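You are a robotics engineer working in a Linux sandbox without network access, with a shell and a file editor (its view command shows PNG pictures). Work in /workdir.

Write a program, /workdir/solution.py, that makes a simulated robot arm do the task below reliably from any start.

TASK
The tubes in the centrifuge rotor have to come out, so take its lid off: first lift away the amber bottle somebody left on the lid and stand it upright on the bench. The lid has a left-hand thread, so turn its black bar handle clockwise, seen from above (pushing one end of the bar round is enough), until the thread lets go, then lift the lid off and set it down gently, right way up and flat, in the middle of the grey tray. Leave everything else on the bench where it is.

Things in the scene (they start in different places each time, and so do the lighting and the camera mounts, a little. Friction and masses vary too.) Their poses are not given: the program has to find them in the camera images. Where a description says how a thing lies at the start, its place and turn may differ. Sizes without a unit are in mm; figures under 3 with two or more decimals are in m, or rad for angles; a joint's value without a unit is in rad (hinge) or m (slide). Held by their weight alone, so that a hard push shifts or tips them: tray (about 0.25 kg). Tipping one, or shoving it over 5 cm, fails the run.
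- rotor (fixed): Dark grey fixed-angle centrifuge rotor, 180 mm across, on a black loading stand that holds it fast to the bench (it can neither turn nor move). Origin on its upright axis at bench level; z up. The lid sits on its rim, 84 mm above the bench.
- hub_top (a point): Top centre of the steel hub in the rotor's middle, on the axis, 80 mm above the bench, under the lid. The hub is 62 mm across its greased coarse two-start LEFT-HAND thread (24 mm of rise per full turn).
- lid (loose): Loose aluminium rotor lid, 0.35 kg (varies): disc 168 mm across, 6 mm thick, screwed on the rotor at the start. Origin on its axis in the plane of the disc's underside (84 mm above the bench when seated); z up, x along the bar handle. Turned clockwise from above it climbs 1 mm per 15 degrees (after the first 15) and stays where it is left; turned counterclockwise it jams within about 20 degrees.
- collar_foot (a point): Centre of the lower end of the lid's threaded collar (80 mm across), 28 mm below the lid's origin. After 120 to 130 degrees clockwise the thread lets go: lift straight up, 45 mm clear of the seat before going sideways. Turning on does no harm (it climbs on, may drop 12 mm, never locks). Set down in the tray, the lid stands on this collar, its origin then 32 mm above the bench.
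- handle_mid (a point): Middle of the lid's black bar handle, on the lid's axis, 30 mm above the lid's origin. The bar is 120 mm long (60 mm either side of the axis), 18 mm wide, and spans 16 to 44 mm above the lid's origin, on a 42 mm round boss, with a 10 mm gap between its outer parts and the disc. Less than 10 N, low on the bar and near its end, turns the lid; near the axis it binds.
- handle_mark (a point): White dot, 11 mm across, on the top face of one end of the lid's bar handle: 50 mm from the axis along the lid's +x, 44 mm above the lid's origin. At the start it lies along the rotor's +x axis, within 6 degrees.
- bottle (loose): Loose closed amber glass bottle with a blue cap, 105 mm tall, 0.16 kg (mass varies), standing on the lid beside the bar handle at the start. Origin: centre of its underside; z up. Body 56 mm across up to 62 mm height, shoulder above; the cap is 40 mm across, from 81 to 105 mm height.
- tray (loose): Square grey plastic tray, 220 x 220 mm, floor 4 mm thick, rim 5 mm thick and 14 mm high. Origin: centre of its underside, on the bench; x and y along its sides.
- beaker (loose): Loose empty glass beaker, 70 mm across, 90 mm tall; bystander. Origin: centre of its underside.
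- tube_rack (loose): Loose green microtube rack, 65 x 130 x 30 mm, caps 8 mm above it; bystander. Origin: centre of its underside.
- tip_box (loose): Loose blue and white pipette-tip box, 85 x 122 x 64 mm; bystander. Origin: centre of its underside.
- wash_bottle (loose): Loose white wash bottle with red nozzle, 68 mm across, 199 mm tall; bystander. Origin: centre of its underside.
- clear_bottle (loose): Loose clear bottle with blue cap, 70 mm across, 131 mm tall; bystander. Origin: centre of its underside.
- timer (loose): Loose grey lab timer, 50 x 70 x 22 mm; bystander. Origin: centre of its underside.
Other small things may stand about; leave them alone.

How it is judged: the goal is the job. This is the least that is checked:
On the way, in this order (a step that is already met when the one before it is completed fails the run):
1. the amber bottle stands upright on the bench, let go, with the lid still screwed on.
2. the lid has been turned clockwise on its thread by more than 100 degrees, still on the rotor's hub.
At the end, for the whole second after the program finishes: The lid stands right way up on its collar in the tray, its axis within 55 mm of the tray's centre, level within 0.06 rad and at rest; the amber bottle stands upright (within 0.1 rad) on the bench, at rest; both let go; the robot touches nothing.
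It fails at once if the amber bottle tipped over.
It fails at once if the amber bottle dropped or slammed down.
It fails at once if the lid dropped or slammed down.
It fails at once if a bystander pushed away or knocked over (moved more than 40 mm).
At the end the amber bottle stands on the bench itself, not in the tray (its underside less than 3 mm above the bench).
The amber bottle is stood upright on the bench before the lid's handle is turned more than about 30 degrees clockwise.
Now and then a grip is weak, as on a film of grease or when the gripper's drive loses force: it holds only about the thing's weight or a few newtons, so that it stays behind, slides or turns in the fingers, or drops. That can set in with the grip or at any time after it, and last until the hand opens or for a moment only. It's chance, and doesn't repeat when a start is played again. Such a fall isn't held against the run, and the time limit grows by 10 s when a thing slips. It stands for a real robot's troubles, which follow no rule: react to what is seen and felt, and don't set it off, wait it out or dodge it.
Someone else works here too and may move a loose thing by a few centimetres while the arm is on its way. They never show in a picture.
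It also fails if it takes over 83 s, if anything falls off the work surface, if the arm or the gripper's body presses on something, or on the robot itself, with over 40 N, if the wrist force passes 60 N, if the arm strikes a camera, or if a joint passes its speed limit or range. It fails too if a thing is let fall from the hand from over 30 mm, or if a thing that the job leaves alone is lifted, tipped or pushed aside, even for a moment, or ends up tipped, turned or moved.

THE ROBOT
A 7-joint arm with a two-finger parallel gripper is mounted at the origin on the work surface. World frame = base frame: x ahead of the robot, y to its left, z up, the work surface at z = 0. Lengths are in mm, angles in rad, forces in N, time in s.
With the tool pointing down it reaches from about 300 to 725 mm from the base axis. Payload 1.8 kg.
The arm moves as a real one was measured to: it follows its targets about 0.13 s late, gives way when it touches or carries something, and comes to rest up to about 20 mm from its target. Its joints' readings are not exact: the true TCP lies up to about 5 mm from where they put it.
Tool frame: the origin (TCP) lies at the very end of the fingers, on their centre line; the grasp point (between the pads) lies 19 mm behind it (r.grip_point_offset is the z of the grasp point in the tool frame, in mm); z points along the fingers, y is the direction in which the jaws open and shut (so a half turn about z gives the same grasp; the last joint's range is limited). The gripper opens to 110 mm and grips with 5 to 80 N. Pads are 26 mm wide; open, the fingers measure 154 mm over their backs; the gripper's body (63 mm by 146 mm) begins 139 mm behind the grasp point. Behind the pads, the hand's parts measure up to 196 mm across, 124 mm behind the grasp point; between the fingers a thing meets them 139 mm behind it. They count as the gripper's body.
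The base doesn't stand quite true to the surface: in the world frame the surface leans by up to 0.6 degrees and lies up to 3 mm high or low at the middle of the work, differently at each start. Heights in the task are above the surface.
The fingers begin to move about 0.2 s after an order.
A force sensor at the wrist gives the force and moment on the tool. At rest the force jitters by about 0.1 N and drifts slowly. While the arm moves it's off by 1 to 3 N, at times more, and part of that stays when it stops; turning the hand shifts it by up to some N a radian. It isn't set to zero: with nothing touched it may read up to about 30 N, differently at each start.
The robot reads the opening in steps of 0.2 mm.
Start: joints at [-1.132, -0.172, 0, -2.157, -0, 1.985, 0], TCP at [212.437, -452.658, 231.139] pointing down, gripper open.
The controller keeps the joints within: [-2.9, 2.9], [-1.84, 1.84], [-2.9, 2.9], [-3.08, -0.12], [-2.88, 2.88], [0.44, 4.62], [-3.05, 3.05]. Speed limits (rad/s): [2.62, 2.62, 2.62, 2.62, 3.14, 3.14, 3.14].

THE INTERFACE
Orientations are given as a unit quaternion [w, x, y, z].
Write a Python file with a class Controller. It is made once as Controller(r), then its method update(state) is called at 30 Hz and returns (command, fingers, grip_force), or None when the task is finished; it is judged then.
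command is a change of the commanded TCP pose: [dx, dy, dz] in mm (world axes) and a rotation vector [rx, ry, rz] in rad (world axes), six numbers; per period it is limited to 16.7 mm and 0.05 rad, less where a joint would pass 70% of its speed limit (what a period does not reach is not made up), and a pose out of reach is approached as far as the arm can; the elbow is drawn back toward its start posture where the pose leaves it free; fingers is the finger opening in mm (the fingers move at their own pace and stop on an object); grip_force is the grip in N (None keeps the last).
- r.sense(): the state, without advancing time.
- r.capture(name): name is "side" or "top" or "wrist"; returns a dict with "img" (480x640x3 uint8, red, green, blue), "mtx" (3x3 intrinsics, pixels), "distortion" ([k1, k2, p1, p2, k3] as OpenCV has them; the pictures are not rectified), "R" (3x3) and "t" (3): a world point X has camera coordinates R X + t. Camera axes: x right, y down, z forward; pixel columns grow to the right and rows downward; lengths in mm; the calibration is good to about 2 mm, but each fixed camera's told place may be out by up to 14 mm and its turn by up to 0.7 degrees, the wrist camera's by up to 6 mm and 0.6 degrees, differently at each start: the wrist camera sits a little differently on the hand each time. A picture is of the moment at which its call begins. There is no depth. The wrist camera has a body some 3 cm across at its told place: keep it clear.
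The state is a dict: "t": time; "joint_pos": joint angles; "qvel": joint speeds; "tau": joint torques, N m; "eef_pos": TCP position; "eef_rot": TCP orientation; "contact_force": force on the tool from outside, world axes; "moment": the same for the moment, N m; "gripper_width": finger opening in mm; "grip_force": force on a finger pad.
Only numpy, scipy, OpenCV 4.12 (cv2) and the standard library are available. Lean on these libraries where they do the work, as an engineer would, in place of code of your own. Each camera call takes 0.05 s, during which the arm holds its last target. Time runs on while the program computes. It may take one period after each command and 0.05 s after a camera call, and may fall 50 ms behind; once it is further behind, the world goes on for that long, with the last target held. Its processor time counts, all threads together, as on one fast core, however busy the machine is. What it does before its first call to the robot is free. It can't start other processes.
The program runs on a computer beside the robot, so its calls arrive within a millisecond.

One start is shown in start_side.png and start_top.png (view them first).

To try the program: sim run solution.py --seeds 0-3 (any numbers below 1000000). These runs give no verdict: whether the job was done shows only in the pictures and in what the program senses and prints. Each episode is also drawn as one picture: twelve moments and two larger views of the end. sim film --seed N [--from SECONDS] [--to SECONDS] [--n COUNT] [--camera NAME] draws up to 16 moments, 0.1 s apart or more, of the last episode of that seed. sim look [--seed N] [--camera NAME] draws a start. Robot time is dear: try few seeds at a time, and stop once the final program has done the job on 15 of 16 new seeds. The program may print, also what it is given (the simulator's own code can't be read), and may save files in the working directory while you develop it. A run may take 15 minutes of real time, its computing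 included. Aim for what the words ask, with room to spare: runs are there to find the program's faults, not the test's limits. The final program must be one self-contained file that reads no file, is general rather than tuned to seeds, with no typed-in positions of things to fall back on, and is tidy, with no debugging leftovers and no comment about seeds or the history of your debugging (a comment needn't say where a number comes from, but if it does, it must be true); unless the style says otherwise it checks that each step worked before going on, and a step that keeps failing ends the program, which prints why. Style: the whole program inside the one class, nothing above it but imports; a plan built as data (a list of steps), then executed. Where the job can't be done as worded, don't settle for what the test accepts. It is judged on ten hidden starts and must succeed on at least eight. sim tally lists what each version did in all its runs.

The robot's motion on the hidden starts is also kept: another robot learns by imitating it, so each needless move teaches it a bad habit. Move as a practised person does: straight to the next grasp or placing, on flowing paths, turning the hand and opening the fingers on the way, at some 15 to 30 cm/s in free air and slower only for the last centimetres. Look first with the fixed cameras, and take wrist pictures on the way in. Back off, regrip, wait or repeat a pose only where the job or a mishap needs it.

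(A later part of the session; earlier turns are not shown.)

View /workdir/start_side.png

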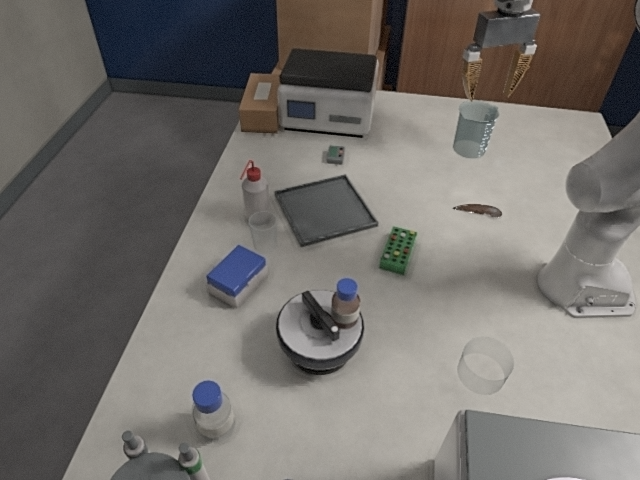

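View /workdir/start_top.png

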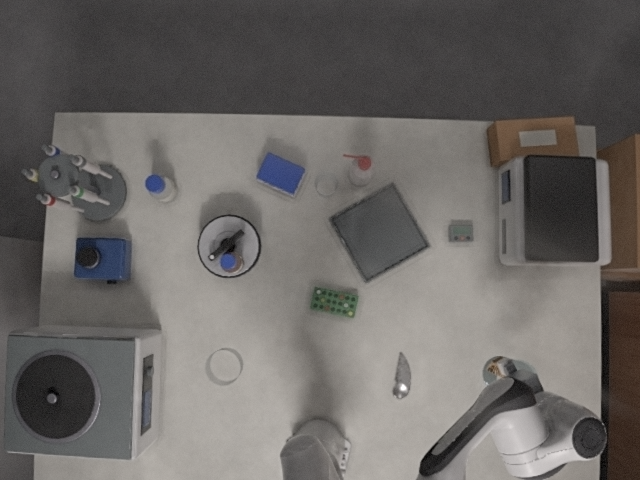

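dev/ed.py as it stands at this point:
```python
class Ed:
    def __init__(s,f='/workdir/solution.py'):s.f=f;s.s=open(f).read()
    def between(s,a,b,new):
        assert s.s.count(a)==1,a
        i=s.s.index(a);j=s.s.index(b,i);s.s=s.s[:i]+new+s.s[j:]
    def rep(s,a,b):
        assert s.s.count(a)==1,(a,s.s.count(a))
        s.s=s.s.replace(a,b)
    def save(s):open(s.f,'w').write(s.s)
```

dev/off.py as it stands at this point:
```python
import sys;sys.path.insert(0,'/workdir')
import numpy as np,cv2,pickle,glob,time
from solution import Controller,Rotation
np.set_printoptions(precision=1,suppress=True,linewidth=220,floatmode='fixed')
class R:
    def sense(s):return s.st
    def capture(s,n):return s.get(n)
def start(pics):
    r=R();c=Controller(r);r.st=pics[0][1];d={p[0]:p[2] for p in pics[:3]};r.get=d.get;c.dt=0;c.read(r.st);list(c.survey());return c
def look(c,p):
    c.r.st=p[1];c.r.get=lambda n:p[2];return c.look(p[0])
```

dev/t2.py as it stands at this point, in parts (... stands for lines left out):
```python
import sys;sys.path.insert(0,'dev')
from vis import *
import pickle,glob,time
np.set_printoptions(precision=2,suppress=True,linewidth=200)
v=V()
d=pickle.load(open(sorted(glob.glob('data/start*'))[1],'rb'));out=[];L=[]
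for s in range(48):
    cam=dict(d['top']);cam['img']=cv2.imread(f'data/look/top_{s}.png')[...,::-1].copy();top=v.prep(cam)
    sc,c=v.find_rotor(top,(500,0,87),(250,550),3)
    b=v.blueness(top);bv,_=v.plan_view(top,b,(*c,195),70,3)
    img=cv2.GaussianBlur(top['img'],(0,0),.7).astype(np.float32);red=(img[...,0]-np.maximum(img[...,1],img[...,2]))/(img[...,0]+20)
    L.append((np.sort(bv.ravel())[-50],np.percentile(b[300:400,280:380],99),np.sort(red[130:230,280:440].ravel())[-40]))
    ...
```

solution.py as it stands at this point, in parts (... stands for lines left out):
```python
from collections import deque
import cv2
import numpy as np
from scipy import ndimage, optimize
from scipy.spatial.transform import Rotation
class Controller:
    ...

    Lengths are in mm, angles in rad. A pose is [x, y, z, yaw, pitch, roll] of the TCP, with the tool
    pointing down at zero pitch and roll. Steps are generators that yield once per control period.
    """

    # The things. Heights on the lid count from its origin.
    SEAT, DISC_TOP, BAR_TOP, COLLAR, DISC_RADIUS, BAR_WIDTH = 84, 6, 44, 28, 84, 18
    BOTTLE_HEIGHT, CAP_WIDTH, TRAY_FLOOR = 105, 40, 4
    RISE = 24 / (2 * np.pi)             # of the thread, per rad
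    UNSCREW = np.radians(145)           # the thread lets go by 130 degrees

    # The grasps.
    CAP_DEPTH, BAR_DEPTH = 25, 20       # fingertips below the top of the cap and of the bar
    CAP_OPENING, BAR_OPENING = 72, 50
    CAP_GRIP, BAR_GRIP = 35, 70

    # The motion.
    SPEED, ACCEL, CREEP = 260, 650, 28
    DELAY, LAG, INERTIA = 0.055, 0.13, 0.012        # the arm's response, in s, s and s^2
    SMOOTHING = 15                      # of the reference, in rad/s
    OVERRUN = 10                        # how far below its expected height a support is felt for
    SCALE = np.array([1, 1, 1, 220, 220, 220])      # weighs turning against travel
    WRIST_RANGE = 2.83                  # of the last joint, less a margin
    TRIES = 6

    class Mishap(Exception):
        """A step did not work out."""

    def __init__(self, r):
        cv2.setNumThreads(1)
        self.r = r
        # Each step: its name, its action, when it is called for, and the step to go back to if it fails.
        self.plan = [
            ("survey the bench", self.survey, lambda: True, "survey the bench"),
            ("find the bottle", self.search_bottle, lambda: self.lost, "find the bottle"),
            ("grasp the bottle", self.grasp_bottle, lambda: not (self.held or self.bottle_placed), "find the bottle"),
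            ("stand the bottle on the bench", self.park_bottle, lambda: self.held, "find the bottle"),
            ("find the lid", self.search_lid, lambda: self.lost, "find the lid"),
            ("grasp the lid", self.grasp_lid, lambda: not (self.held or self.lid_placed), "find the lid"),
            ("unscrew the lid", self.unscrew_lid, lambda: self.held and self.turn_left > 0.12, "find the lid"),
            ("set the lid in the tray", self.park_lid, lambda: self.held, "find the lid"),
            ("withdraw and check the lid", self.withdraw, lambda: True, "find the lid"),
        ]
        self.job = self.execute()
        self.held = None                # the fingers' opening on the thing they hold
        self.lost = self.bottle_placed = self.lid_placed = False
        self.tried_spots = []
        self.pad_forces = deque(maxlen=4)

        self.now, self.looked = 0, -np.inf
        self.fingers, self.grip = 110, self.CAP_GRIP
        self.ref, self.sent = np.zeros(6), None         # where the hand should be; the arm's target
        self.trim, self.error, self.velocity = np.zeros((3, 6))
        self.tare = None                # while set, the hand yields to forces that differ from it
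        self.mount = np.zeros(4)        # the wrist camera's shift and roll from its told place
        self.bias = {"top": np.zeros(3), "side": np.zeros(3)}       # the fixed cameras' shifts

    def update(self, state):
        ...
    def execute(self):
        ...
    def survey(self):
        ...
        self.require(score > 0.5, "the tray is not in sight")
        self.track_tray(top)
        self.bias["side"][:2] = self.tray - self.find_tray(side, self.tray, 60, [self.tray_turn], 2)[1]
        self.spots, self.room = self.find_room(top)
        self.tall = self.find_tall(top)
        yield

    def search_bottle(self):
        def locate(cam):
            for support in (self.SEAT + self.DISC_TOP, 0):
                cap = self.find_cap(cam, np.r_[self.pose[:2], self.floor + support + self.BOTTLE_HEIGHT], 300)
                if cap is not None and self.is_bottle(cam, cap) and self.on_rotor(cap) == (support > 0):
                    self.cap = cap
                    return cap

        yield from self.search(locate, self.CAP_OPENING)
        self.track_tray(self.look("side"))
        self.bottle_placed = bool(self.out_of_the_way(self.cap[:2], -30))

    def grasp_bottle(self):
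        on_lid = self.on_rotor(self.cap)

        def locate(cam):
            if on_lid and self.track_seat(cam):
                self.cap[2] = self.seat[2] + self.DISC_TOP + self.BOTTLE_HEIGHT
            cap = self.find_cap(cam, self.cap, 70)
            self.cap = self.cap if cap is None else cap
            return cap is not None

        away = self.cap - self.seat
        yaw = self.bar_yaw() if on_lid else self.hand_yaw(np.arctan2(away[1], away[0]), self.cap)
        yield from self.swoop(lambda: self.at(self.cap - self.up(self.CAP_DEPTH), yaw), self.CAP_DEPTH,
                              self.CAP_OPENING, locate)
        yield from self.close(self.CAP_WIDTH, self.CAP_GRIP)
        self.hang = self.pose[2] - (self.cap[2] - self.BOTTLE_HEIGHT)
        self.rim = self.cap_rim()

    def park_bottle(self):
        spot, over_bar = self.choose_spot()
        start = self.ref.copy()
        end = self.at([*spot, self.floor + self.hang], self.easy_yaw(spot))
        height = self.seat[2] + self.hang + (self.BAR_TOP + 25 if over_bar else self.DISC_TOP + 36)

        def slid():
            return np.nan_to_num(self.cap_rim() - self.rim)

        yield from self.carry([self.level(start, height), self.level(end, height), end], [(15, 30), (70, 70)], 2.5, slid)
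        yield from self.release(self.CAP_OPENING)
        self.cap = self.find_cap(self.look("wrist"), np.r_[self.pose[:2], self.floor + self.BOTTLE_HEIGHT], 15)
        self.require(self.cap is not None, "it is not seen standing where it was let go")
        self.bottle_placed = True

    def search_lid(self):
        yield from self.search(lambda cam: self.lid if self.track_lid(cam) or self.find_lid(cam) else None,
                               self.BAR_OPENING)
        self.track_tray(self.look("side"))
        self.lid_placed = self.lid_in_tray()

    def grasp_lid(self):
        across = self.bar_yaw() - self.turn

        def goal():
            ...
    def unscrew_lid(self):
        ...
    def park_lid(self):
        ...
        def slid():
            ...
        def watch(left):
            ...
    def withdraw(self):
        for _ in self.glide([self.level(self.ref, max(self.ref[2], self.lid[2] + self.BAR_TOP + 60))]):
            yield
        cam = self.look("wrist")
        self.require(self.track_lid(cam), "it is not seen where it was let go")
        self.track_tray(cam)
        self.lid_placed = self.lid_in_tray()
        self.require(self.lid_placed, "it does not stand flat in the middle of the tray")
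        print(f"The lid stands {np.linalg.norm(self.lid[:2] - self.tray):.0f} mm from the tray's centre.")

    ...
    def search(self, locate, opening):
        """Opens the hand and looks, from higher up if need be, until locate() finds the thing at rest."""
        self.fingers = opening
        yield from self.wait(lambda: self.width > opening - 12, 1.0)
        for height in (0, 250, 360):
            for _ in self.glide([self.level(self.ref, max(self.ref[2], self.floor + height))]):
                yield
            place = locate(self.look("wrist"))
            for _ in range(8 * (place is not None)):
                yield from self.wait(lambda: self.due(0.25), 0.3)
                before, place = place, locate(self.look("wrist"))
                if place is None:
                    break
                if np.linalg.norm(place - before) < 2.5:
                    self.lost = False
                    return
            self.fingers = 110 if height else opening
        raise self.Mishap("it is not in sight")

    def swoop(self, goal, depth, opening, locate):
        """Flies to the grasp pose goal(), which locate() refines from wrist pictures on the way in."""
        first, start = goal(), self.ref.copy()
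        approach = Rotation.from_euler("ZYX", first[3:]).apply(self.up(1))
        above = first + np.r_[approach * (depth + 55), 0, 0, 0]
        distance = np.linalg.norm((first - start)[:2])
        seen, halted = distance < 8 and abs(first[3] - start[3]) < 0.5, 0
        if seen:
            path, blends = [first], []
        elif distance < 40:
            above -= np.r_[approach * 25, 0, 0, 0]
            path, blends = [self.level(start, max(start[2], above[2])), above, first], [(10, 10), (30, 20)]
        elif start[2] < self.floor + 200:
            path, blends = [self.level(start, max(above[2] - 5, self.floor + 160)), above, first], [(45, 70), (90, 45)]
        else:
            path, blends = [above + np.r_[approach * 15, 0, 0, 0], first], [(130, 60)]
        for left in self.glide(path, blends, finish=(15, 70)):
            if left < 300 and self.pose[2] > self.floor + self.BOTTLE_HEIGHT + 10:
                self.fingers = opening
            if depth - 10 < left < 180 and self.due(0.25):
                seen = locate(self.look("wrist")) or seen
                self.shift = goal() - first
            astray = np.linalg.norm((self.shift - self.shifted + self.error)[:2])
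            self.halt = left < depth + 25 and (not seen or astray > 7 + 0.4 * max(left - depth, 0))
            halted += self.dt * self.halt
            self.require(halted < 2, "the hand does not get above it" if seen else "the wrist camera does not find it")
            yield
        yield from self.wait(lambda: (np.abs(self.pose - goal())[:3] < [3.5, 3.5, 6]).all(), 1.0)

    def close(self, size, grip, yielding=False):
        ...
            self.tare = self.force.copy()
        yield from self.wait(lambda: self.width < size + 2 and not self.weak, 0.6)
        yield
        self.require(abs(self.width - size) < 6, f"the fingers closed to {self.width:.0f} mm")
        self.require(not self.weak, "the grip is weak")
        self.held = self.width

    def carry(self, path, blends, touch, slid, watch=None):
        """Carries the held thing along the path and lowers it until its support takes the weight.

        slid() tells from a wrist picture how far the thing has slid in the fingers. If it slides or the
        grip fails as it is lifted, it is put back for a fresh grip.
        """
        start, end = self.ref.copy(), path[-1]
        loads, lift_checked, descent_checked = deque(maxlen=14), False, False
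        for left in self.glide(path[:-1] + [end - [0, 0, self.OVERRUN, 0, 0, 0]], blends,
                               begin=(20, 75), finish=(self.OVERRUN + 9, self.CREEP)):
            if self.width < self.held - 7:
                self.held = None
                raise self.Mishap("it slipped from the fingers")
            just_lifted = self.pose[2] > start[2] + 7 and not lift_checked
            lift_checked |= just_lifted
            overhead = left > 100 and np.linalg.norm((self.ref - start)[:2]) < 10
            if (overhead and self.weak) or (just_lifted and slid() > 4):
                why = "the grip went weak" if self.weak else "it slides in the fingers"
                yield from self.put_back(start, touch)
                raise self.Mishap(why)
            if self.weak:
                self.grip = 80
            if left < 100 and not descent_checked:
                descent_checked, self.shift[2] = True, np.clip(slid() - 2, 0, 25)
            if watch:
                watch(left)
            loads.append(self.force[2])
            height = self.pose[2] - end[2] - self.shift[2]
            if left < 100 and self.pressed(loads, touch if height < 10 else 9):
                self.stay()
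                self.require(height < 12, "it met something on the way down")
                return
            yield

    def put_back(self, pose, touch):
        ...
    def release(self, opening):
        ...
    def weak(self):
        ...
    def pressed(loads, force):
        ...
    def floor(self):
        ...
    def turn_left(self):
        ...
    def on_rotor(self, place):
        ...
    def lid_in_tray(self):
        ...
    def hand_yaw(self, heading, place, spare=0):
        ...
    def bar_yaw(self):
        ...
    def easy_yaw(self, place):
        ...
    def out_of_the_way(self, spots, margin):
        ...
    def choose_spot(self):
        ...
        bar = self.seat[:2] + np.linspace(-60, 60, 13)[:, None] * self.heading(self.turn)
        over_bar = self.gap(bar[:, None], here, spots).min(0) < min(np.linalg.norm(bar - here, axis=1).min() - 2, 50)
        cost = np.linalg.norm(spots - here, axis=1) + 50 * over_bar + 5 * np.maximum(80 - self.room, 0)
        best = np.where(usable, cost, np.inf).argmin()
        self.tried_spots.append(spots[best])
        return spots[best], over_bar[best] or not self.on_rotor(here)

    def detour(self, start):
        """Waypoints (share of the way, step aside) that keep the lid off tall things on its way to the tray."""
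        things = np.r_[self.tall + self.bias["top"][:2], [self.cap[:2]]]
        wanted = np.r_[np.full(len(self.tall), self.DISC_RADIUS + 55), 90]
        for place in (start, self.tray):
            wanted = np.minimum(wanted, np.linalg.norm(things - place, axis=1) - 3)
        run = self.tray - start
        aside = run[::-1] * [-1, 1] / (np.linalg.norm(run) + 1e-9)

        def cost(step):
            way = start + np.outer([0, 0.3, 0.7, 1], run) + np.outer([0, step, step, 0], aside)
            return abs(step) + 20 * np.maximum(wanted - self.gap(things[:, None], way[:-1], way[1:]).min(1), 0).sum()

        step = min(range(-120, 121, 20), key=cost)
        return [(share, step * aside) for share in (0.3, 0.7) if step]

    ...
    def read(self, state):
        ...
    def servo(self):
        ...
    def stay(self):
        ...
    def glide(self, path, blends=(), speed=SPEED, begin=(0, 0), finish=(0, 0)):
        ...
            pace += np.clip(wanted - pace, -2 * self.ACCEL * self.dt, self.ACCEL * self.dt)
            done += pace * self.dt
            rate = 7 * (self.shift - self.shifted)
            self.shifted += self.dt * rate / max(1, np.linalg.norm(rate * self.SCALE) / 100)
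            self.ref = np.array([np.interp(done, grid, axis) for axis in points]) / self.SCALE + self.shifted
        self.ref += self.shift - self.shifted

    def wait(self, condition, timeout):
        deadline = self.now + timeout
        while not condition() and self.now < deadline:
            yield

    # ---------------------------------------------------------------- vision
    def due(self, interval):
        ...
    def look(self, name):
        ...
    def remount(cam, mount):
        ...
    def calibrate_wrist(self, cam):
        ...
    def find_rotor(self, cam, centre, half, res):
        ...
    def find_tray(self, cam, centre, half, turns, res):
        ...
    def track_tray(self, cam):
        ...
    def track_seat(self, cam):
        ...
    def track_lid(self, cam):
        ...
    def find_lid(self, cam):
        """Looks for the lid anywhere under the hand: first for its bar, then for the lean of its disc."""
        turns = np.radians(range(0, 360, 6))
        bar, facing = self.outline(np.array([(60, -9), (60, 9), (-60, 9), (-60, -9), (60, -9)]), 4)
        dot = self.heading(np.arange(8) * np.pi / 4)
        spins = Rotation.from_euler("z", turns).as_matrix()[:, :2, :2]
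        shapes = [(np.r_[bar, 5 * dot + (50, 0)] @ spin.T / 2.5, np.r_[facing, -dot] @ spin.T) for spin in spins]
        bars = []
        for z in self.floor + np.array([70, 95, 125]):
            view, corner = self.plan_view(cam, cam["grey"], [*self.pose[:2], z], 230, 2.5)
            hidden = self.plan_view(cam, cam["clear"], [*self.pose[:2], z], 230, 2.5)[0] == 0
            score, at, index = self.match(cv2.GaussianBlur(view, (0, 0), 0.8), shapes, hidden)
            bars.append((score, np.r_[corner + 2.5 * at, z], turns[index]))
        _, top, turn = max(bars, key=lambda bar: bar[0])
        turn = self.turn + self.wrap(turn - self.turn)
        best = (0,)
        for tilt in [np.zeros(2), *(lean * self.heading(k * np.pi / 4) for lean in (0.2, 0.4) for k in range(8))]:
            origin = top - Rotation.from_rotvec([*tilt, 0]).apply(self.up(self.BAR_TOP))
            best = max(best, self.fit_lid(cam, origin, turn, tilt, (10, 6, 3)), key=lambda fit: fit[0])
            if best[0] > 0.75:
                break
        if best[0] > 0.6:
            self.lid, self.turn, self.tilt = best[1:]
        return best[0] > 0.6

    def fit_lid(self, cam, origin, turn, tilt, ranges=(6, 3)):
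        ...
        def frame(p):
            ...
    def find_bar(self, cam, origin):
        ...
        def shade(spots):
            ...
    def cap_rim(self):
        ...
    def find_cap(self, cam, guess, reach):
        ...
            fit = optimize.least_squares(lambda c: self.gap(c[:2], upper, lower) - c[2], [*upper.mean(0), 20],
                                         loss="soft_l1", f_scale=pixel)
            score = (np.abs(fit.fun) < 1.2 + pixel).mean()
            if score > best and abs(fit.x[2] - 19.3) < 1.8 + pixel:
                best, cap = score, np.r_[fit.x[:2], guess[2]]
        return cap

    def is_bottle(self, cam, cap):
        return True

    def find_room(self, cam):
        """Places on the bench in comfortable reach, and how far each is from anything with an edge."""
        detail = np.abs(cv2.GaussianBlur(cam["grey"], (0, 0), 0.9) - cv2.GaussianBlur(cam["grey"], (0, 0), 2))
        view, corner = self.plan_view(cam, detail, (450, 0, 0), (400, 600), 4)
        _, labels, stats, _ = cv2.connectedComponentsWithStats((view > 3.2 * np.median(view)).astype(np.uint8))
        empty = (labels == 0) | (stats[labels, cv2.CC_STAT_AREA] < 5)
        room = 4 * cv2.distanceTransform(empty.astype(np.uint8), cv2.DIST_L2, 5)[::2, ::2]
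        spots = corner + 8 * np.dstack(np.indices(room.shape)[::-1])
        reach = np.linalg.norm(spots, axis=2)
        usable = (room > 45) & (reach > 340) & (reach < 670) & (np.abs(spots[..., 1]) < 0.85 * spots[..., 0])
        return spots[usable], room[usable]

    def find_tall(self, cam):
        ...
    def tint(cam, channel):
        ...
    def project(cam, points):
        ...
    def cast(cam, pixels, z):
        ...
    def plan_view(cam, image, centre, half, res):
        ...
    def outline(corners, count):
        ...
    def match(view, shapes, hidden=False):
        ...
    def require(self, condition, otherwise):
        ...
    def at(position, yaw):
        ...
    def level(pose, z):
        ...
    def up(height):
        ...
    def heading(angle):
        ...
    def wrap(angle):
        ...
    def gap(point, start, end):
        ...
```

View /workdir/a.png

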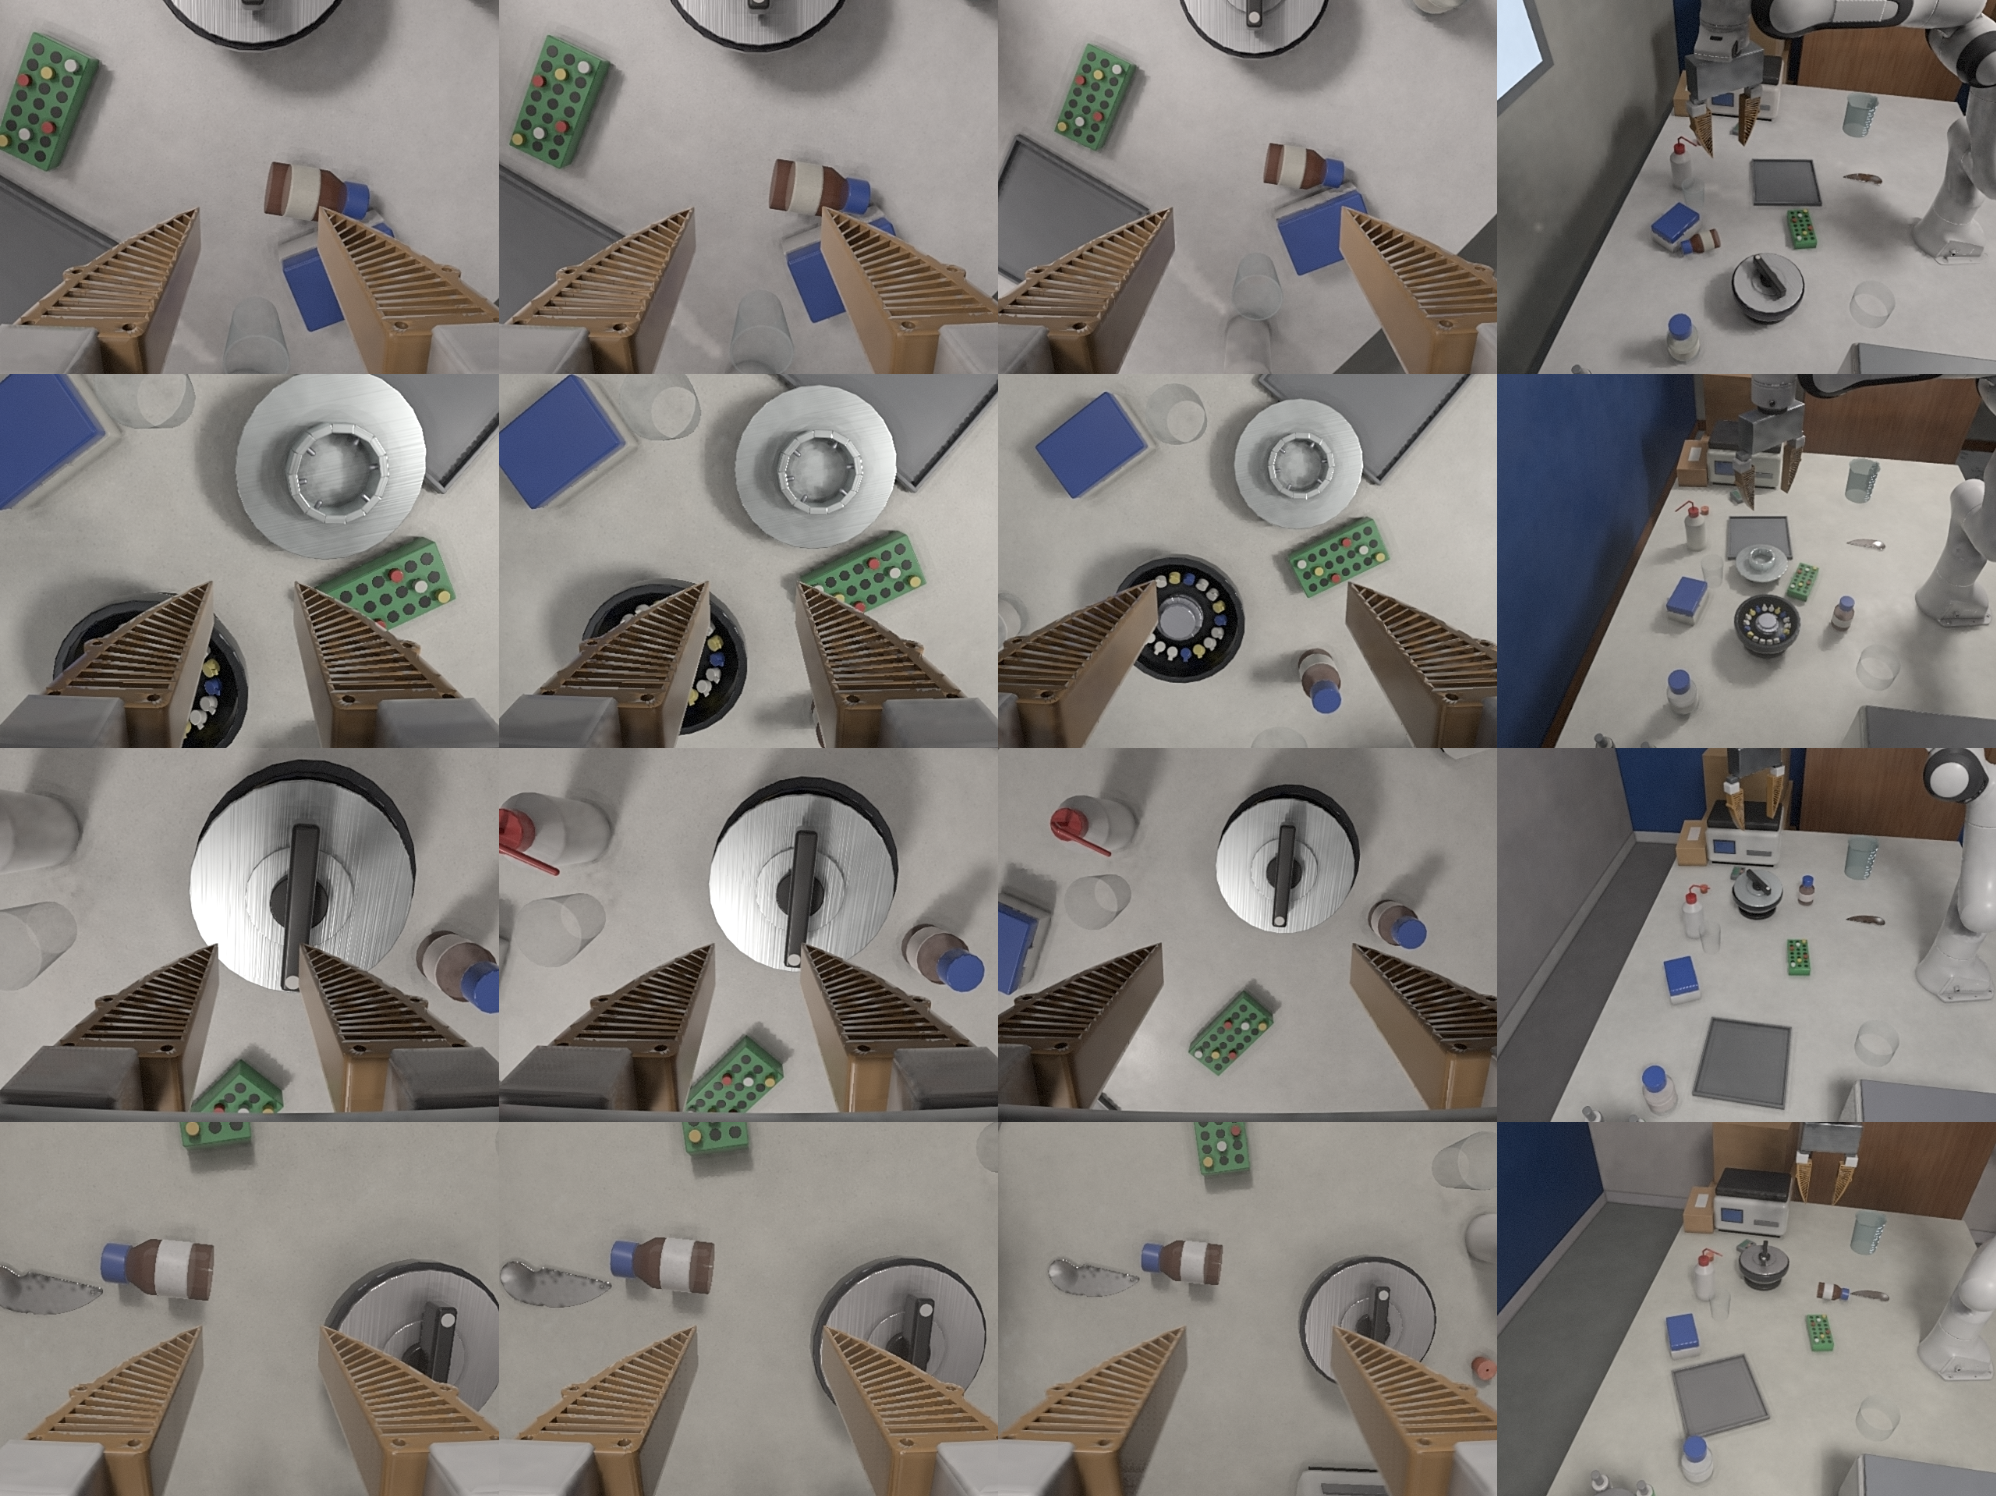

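```bash
cd /workdir/dev; python3 - <<'E'
from ed import Ed
e=Ed()
e.rep("np.array([70, 95, 125])","np.array([72, 98, 124, 150])")
e.rep('''        _, top, turn = max(bars, key=lambda bar: bar[0])
''','''        score, top, turn = max(bars, key=lambda bar: bar[0])
        if score < 0.38:
            return False
''')
e.rep('''            ("grasp the bottle",''','''            ("right the fallen bottle", self.right_bottle, lambda: self.fallen is not None, "find the bottle"),
            ("grasp the bottle",''')
e.rep('''        self.lost = self.bottle_placed''','''        self.fallen = None              # grasp point and heading of the bottle, if it lies on its side
        self.lost = self.bottle_placed''')
e.between("    def search_bottle(self):","    def grasp_bottle",'''    def search_bottle(self):
        def locate(cam):
            self.fallen = None
            for support in (self.SEAT + self.DISC_TOP, 0):
                cap = self.find_cap(cam, np.r_[self.pose[:2], self.floor + support + self.BOTTLE_HEIGHT], 300)
                if cap is not None and self.on_rotor(cap) == (support > 0):
                    self.cap = cap
                    return cap
            if self.pose[2] > self.floor + 230:
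                self.fallen = self.find_fallen(cam)
                return None if self.fallen is None else self.fallen[:3]

        yield from self.search(locate, self.CAP_OPENING)
        self.track_tray(self.look("side"))
        self.bottle_placed = self.fallen is None and self.out_of_the_way(self.cap[:2], -30)

    def right_bottle(self):
        """Grasps the lying bottle with the hand leaning toward its cap, and swings the hand a quarter turn."""
        def holding(point, yaw, pitch):
            return np.r_[point + self.r.grip_point_offset * np.r_[np.sin(pitch) * self.heading(yaw), np.cos(pitch)],
                         yaw, pitch, 0]

        point, heading = self.fallen[:3], self.fallen[3]
        yaw = self.hand_yaw(heading, point)
        lean = np.pi / 4 * np.cos(yaw - heading)
        spot, swing = self.choose_righting(point[:2], heading, yaw)
        in_place = np.array_equal(spot, point[:2])
        grasp = holding(point, yaw, lean * in_place)
        yield from self.swoop(lambda: grasp, self.BODY_WIDTH, self.BODY_OPENING)
        if not in_place:
            yield from self.close(self.BODY_WIDTH, self.CAP_GRIP)
            point, yaw = np.r_[spot, self.floor + self.BODY_WIDTH / 2], yaw + swing
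            end, height = holding(point, yaw, 0), self.seat[2] + self.BAR_TOP + 30
            yield from self.carry([self.level(grasp, height), self.level(end, height), end], [(40, 50), (60, 50)], 2.5)
            yield from self.release(self.BODY_OPENING)
            yield from self.move([holding(point, yaw, lean)])
            yield from self.wait(lambda: np.abs((self.pose - self.ref) * self.SCALE).max() < 3, 1.0)
        yield from self.close(self.BODY_WIDTH, 2 * self.CAP_GRIP)
        standing = np.r_[spot, self.floor + self.BODY_GRASP]
        yield from self.carry([holding(point + self.up(45), yaw, lean), holding(standing + self.up(45), yaw, -lean),
                               holding(standing, yaw, -lean)], [(15, 30), (30, 15)], 2.5, doubt=18)
        yield from self.release(self.BODY_OPENING)
        self.cap = np.r_[spot, self.floor + self.BOTTLE_HEIGHT]
        yield from self.move([holding(standing + self.up(110), yaw, -lean), self.at(self.cap + self.up(70), yaw)], [(40, 40)])
        self.fallen, self.cap = None, self.find_cap(self.look("wrist"), self.cap, 30)
        self.require(self.cap is not None, "it is not seen standing where it was let go")
        self.bottle_placed = self.out_of_the_way(self.cap[:2], -30)

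''')
e.rep("    BOTTLE_HEIGHT, CAP_WIDTH, TRAY_FLOOR = 105, 40, 4","    BOTTLE_HEIGHT, BODY_WIDTH, CAP_WIDTH, TRAY_FLOOR = 105, 56, 40, 4")
e.rep("    CAP_OPENING, BAR_OPENING = 72, 50","    BODY_GRASP = 42                     # where a fallen bottle is held, from its underside\n    CAP_OPENING, BODY_OPENING, BAR_OPENING = 72, 84, 50")
e.rep("def swoop(self, goal, depth, opening, locate):","def swoop(self, goal, depth, opening, locate=None):")
e.rep("if depth - 10 < left < 180 and self.due(0.25):","if locate and depth - 10 < left < 180 and self.due(0.25):")
e.rep("self.halt = left < depth + 25 and (not seen or","self.halt = left < depth + 25 and (not seen or")
e.rep('''        for left in self.glide(path, blends, finish=(15, 70)):
''','''        seen, free = seen or locate is None, self.force
        for left in self.glide(path, blends, finish=(15, 70)):
            if left > depth + 40:
                free = self.force
            if np.linalg.norm(self.force - free) > 12:
                self.stay()
                yield from self.move([self.ref + [0, 0, 40, 0, 0, 0]])
                raise self.Mishap("the fingers met something on the way in")
''')
e.rep("def carry(self, path, blends, touch, slid, watch=None):","def carry(self, path, blends, touch, slid=lambda: 0, watch=None, doubt=9):")
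e.rep("grip fails as it is lifted, it is put back for a fresh grip.","grip fails as it is lifted, it is put back for a fresh grip. The support is felt for, as a rise in\n        force of touch, from doubt above the path's end to as far below it.")
e.rep('''end - [0, 0, self.OVERRUN, 0, 0, 0]], blends,
                               begin=(20, 75), finish=(self.OVERRUN + 9, self.CREEP)):''','''end - [0, 0, doubt, 0, 0, 0]], blends,
                               begin=(20, 75), finish=(2 * doubt, self.CREEP)):''')
e.rep("touch if height < 10 else 9","touch if height < doubt else 9")
e.rep("self.require(height < 12,","self.require(height < doubt + 3,")
e.rep("    OVERRUN = 10                        # how far below its expected height a support is felt for\n","")
e.rep('''        for _ in self.glide([self.level(self.ref, max(self.ref[2], self.lid[2] + self.BAR_TOP + 60))]):
            yield
''','''        yield from self.move([self.level(self.ref, max(self.ref[2], self.lid[2] + self.BAR_TOP + 60))])
''')
e.rep('''            for _ in self.glide([self.level(self.ref, max(self.ref[2], self.floor + height))]):
                yield
''','''            if self.floor + height > self.ref[2]:
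                yield from self.move([self.at([*self.ref[:2], self.floor + height], self.ref[3])])
''')
e.rep('''    def wait(self, condition''','''    def move(self, path, blends=()):
        for _ in self.glide(path, blends):
            yield

    def wait(self, condition''')
e.rep('''    def detour(self, start):''','''    def choose_righting(self, here, heading, yaw):
        """Where to lay the fallen bottle, and how far to turn it, so that the hand can lean both ways along it."""
        spots = self.spots + self.bias["top"][:2]
        roomy = self.out_of_the_way(spots, 0) & (self.room > 60)
        self.require(roomy.any(), "there is no free place on the bench")
        spots, swings = np.r_[[here], spots[roomy]][:, None], np.radians(range(-180, 181, 10))
        along = self.heading(heading + swings)
        ends = spots + 320 * along, spots - 320 * along
        spare = [self.gap(self.seat[:2], *ends) - 150, *(self.gap(thing, *ends) - 130 for thing in self.tall)]
        for end in ends:
            spare += [170 - np.abs(np.linalg.norm(end, axis=2) - 550), 450 - np.abs(end[..., 1])]
        spare.append(200 * (2.4 - np.abs(np.arctan2(spots[..., 1], spots[..., 0]) - yaw - swings)))
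        cost = np.linalg.norm(spots - here, axis=2) + 100 * np.abs(swings) + 20 * np.maximum(-np.array(spare), 0).sum(0)
        cost[0] += np.where((swings == 0) & self.out_of_the_way(here, -50), -200, np.inf)
        best, swing = np.unravel_index(cost.argmin(), cost.shape)
        return spots[best, 0], swings[swing]

    def detour(self, start):''')
e.between("    def is_bottle(","    def find_room",'''    def find_fallen(self, cam):
        """Grasp point and heading (toward the cap) of the bottle lying on its side, or None."""
        colours = np.dstack([np.clip(self.tint(cam, channel) / 0.07 - 0.7, 0, 1) * cam["clear"] for channel in (0, 2)])

        def best_match(centre, half, headings, res):
            view, corner = self.plan_view(cam, colours, centre, half + 76, res)
            offsets = np.dstack(np.meshgrid(*[np.arange(-76, 77, res)] * 2))
            matches = []
            for heading in headings:
                along = offsets @ self.heading(heading) + self.BODY_GRASP
                inside = np.abs(offsets @ self.heading(heading + np.pi / 2)) < np.interp(
                    along, [-1, 0, 62, 80, 105, 106], [0, 28, 28, 19, 20, 0])
                amber = inside & ((along < 14) | (along > 48)) & (along < 81)       # the label leaves a gap
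                model = np.dstack([amber, inside & (along >= 81)]).astype(np.float32)
                _, score, _, at = cv2.minMaxLoc(cv2.matchTemplate(view, model - 0.4 * model.any(2, keepdims=True) - 0.1, cv2.TM_CCORR))
                matches.append((score / (0.5 * model.sum()), np.r_[corner + res * np.array(at) + 76, centre[2]], heading))
            return max(matches, key=lambda match: match[0])

        found = []
        for support in (0, self.SEAT + self.DISC_TOP):
            centre = [*self.pose[:2], self.floor + support + self.BODY_WIDTH / 2]
            _, point, heading = best_match(centre, 240, np.radians(range(0, 360, 12)), 4)
            if self.on_rotor(point) == (support > 0):
                found.append(best_match(point, 8, heading + np.radians(range(-8, 9, 2)), 1))
        score, point, heading = max(found, key=lambda match: match[0], default=(0, 0, 0))
        self.dbg = score
        return np.r_[point, heading] if score > 0.45 else None

''')
e.save()
E
cd ..; cat > dev/t7.py <<'E'
from off import *
out=[]
for f in sorted(glob.glob('data/inj/a_*')):
    log,pics=pickle.load(open(f,'rb'));c=start(pics);c.seat=log[-1]['seat'];c.turn=float(log[-1]['turn']);print(f)
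    W=[p for p in pics if p[0]=='wrist']
    i=max(k for k,p in enumerate(W) if p[1]['gripper_width']<41)
    for p in W[i+1:i+4]:
        cam=look(c,p);t=time.time();b=c.find_fallen(cam);t1=time.time();l=c.find_lid(cam)
        print(c.pose[2].round(),round(c.dbg,2),b,None if b is None else b[3]*57.3,round(t1-t,2),'| lid',l,c.lid,c.tilt*57.3,round(time.time()-t1,2))
        im=cam['img'][...,::-1].copy()
        if b is not None:
            for s,w in[(-42,28),(-42,-28),(20,28),(20,-28),(63,20),(63,-20),(0,0)]:
                cv2.circle(im,tuple(c.project(cam,b[:3]+np.r_[s*c.heading(b[3])+w*c.heading(b[3]+np.pi/2),0])[0].round().astype(int).tolist()),2,(0,255,0),-1)
            out.append(im)
cv2.imwrite('a.png',np.vstack([np.hstack(out[:3]),np.hstack(out[-3:])]))
d=pickle.load(open(sorted(glob.glob('data/start*'))[1],'rb'));out=[]
for s in range(48):
    P=[]
    for n in('wrist','top','side'):P.append((n,d['state'],dict(d[n],img=cv2.imread(f'data/look/{n}_{s}.png')[...,::-1].copy())))
    c=start(P);c.pose[:2]=c.cap[:2];spot,ob=c.choose_spot();c.cap0=c.cap;c.cap=np.r_[spot,105];via=c.detour(c.seat[:2])
    sp,sw=c.choose_righting(spot,0.3,0.3)
    cam=look(c,P[1]);im,o=c.plan_view(cam,cam['img'],(500,0,0),(330,520),3);im=im[...,::-1].copy()
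    px=lambda p:tuple(((np.array(p[:2])-o)/3).round().astype(int).tolist())
    cv2.circle(im,px(spot),9,(0,255,0),1);cv2.line(im,px(c.cap0),px(spot),(0,0,255) if ob else (0,255,0))
    w=[c.seat[:2]]+[c.seat[:2]+a*(c.tray-c.seat[:2])+b for a,b in via]+[c.tray]
    for a,b in zip(w,w[1:]):cv2.line(im,px(a),px(b),(255,255,0))
    for t in c.tall:cv2.circle(im,px(t),4,(0,255,255),1)
    cv2.line(im,px(sp+320*c.heading(.3+sw)),px(sp-320*c.heading(.3+sw)),(255,0,255));cv2.circle(im,px(sp),3,(255,0,255),-1)
    cv2.putText(im,str(s),(5,20),0,.5,(0,255,255));out.append(im)
cv2.imwrite('b.png',np.vstack([np.hstack(out[i:i+9]) for i in range(0,45,9)]))
E
OMP_NUM_THREADS=1 python3 dev/t7.py
```

View /workdir/a.png

View /workdir/b.png

```text
data/inj/a_482_276.pkl
Traceback (most recent call last):
  File "/workdir/dev/t7.py", line 8, in <module>
    cam=look(c,p);t=time.time();b=c.find_fallen(cam);t1=time.time();l=c.find_lid(cam)
                                  ~~~~~~~~~~~~~^^^^^
  File "/workdir/solution.py", line 808, in find_fallen
    _, point, heading = best_match(centre, 240, np.radians(range(0, 360, 12)), 4)
                        ~~~~~~~~~~^^^^^^^^^^^^^^^^^^^^^^^^^^^^^^^^^^^^^^^^^^^^^^^
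  File "/workdir/solution.py", line 801, in best_match
    _, score, _, at = cv2.minMaxLoc(cv2.matchTemplate(view, model - 0.4 * model.any(2, keepdims=True) - 0.1, cv2.TM_CCORR))
                                    ~~~~~~~~~~~~~~~~~^^^^^^^^^^^^^^^^^^^^^^^^^^^^^^^^^^^^^^^^^^^^^^^^^^^^^^^^^^^^^^^^^^^^^
cv2.error: OpenCV(4.12.0) /io/opencv/modules/imgproc/src/templmatch.cpp:1168: error: (-215:Assertion failed) (depth == CV_8U || depth == CV_32F) && type == _templ.type() && _img.dims() <= 2 in function 'matchTemplate'
```

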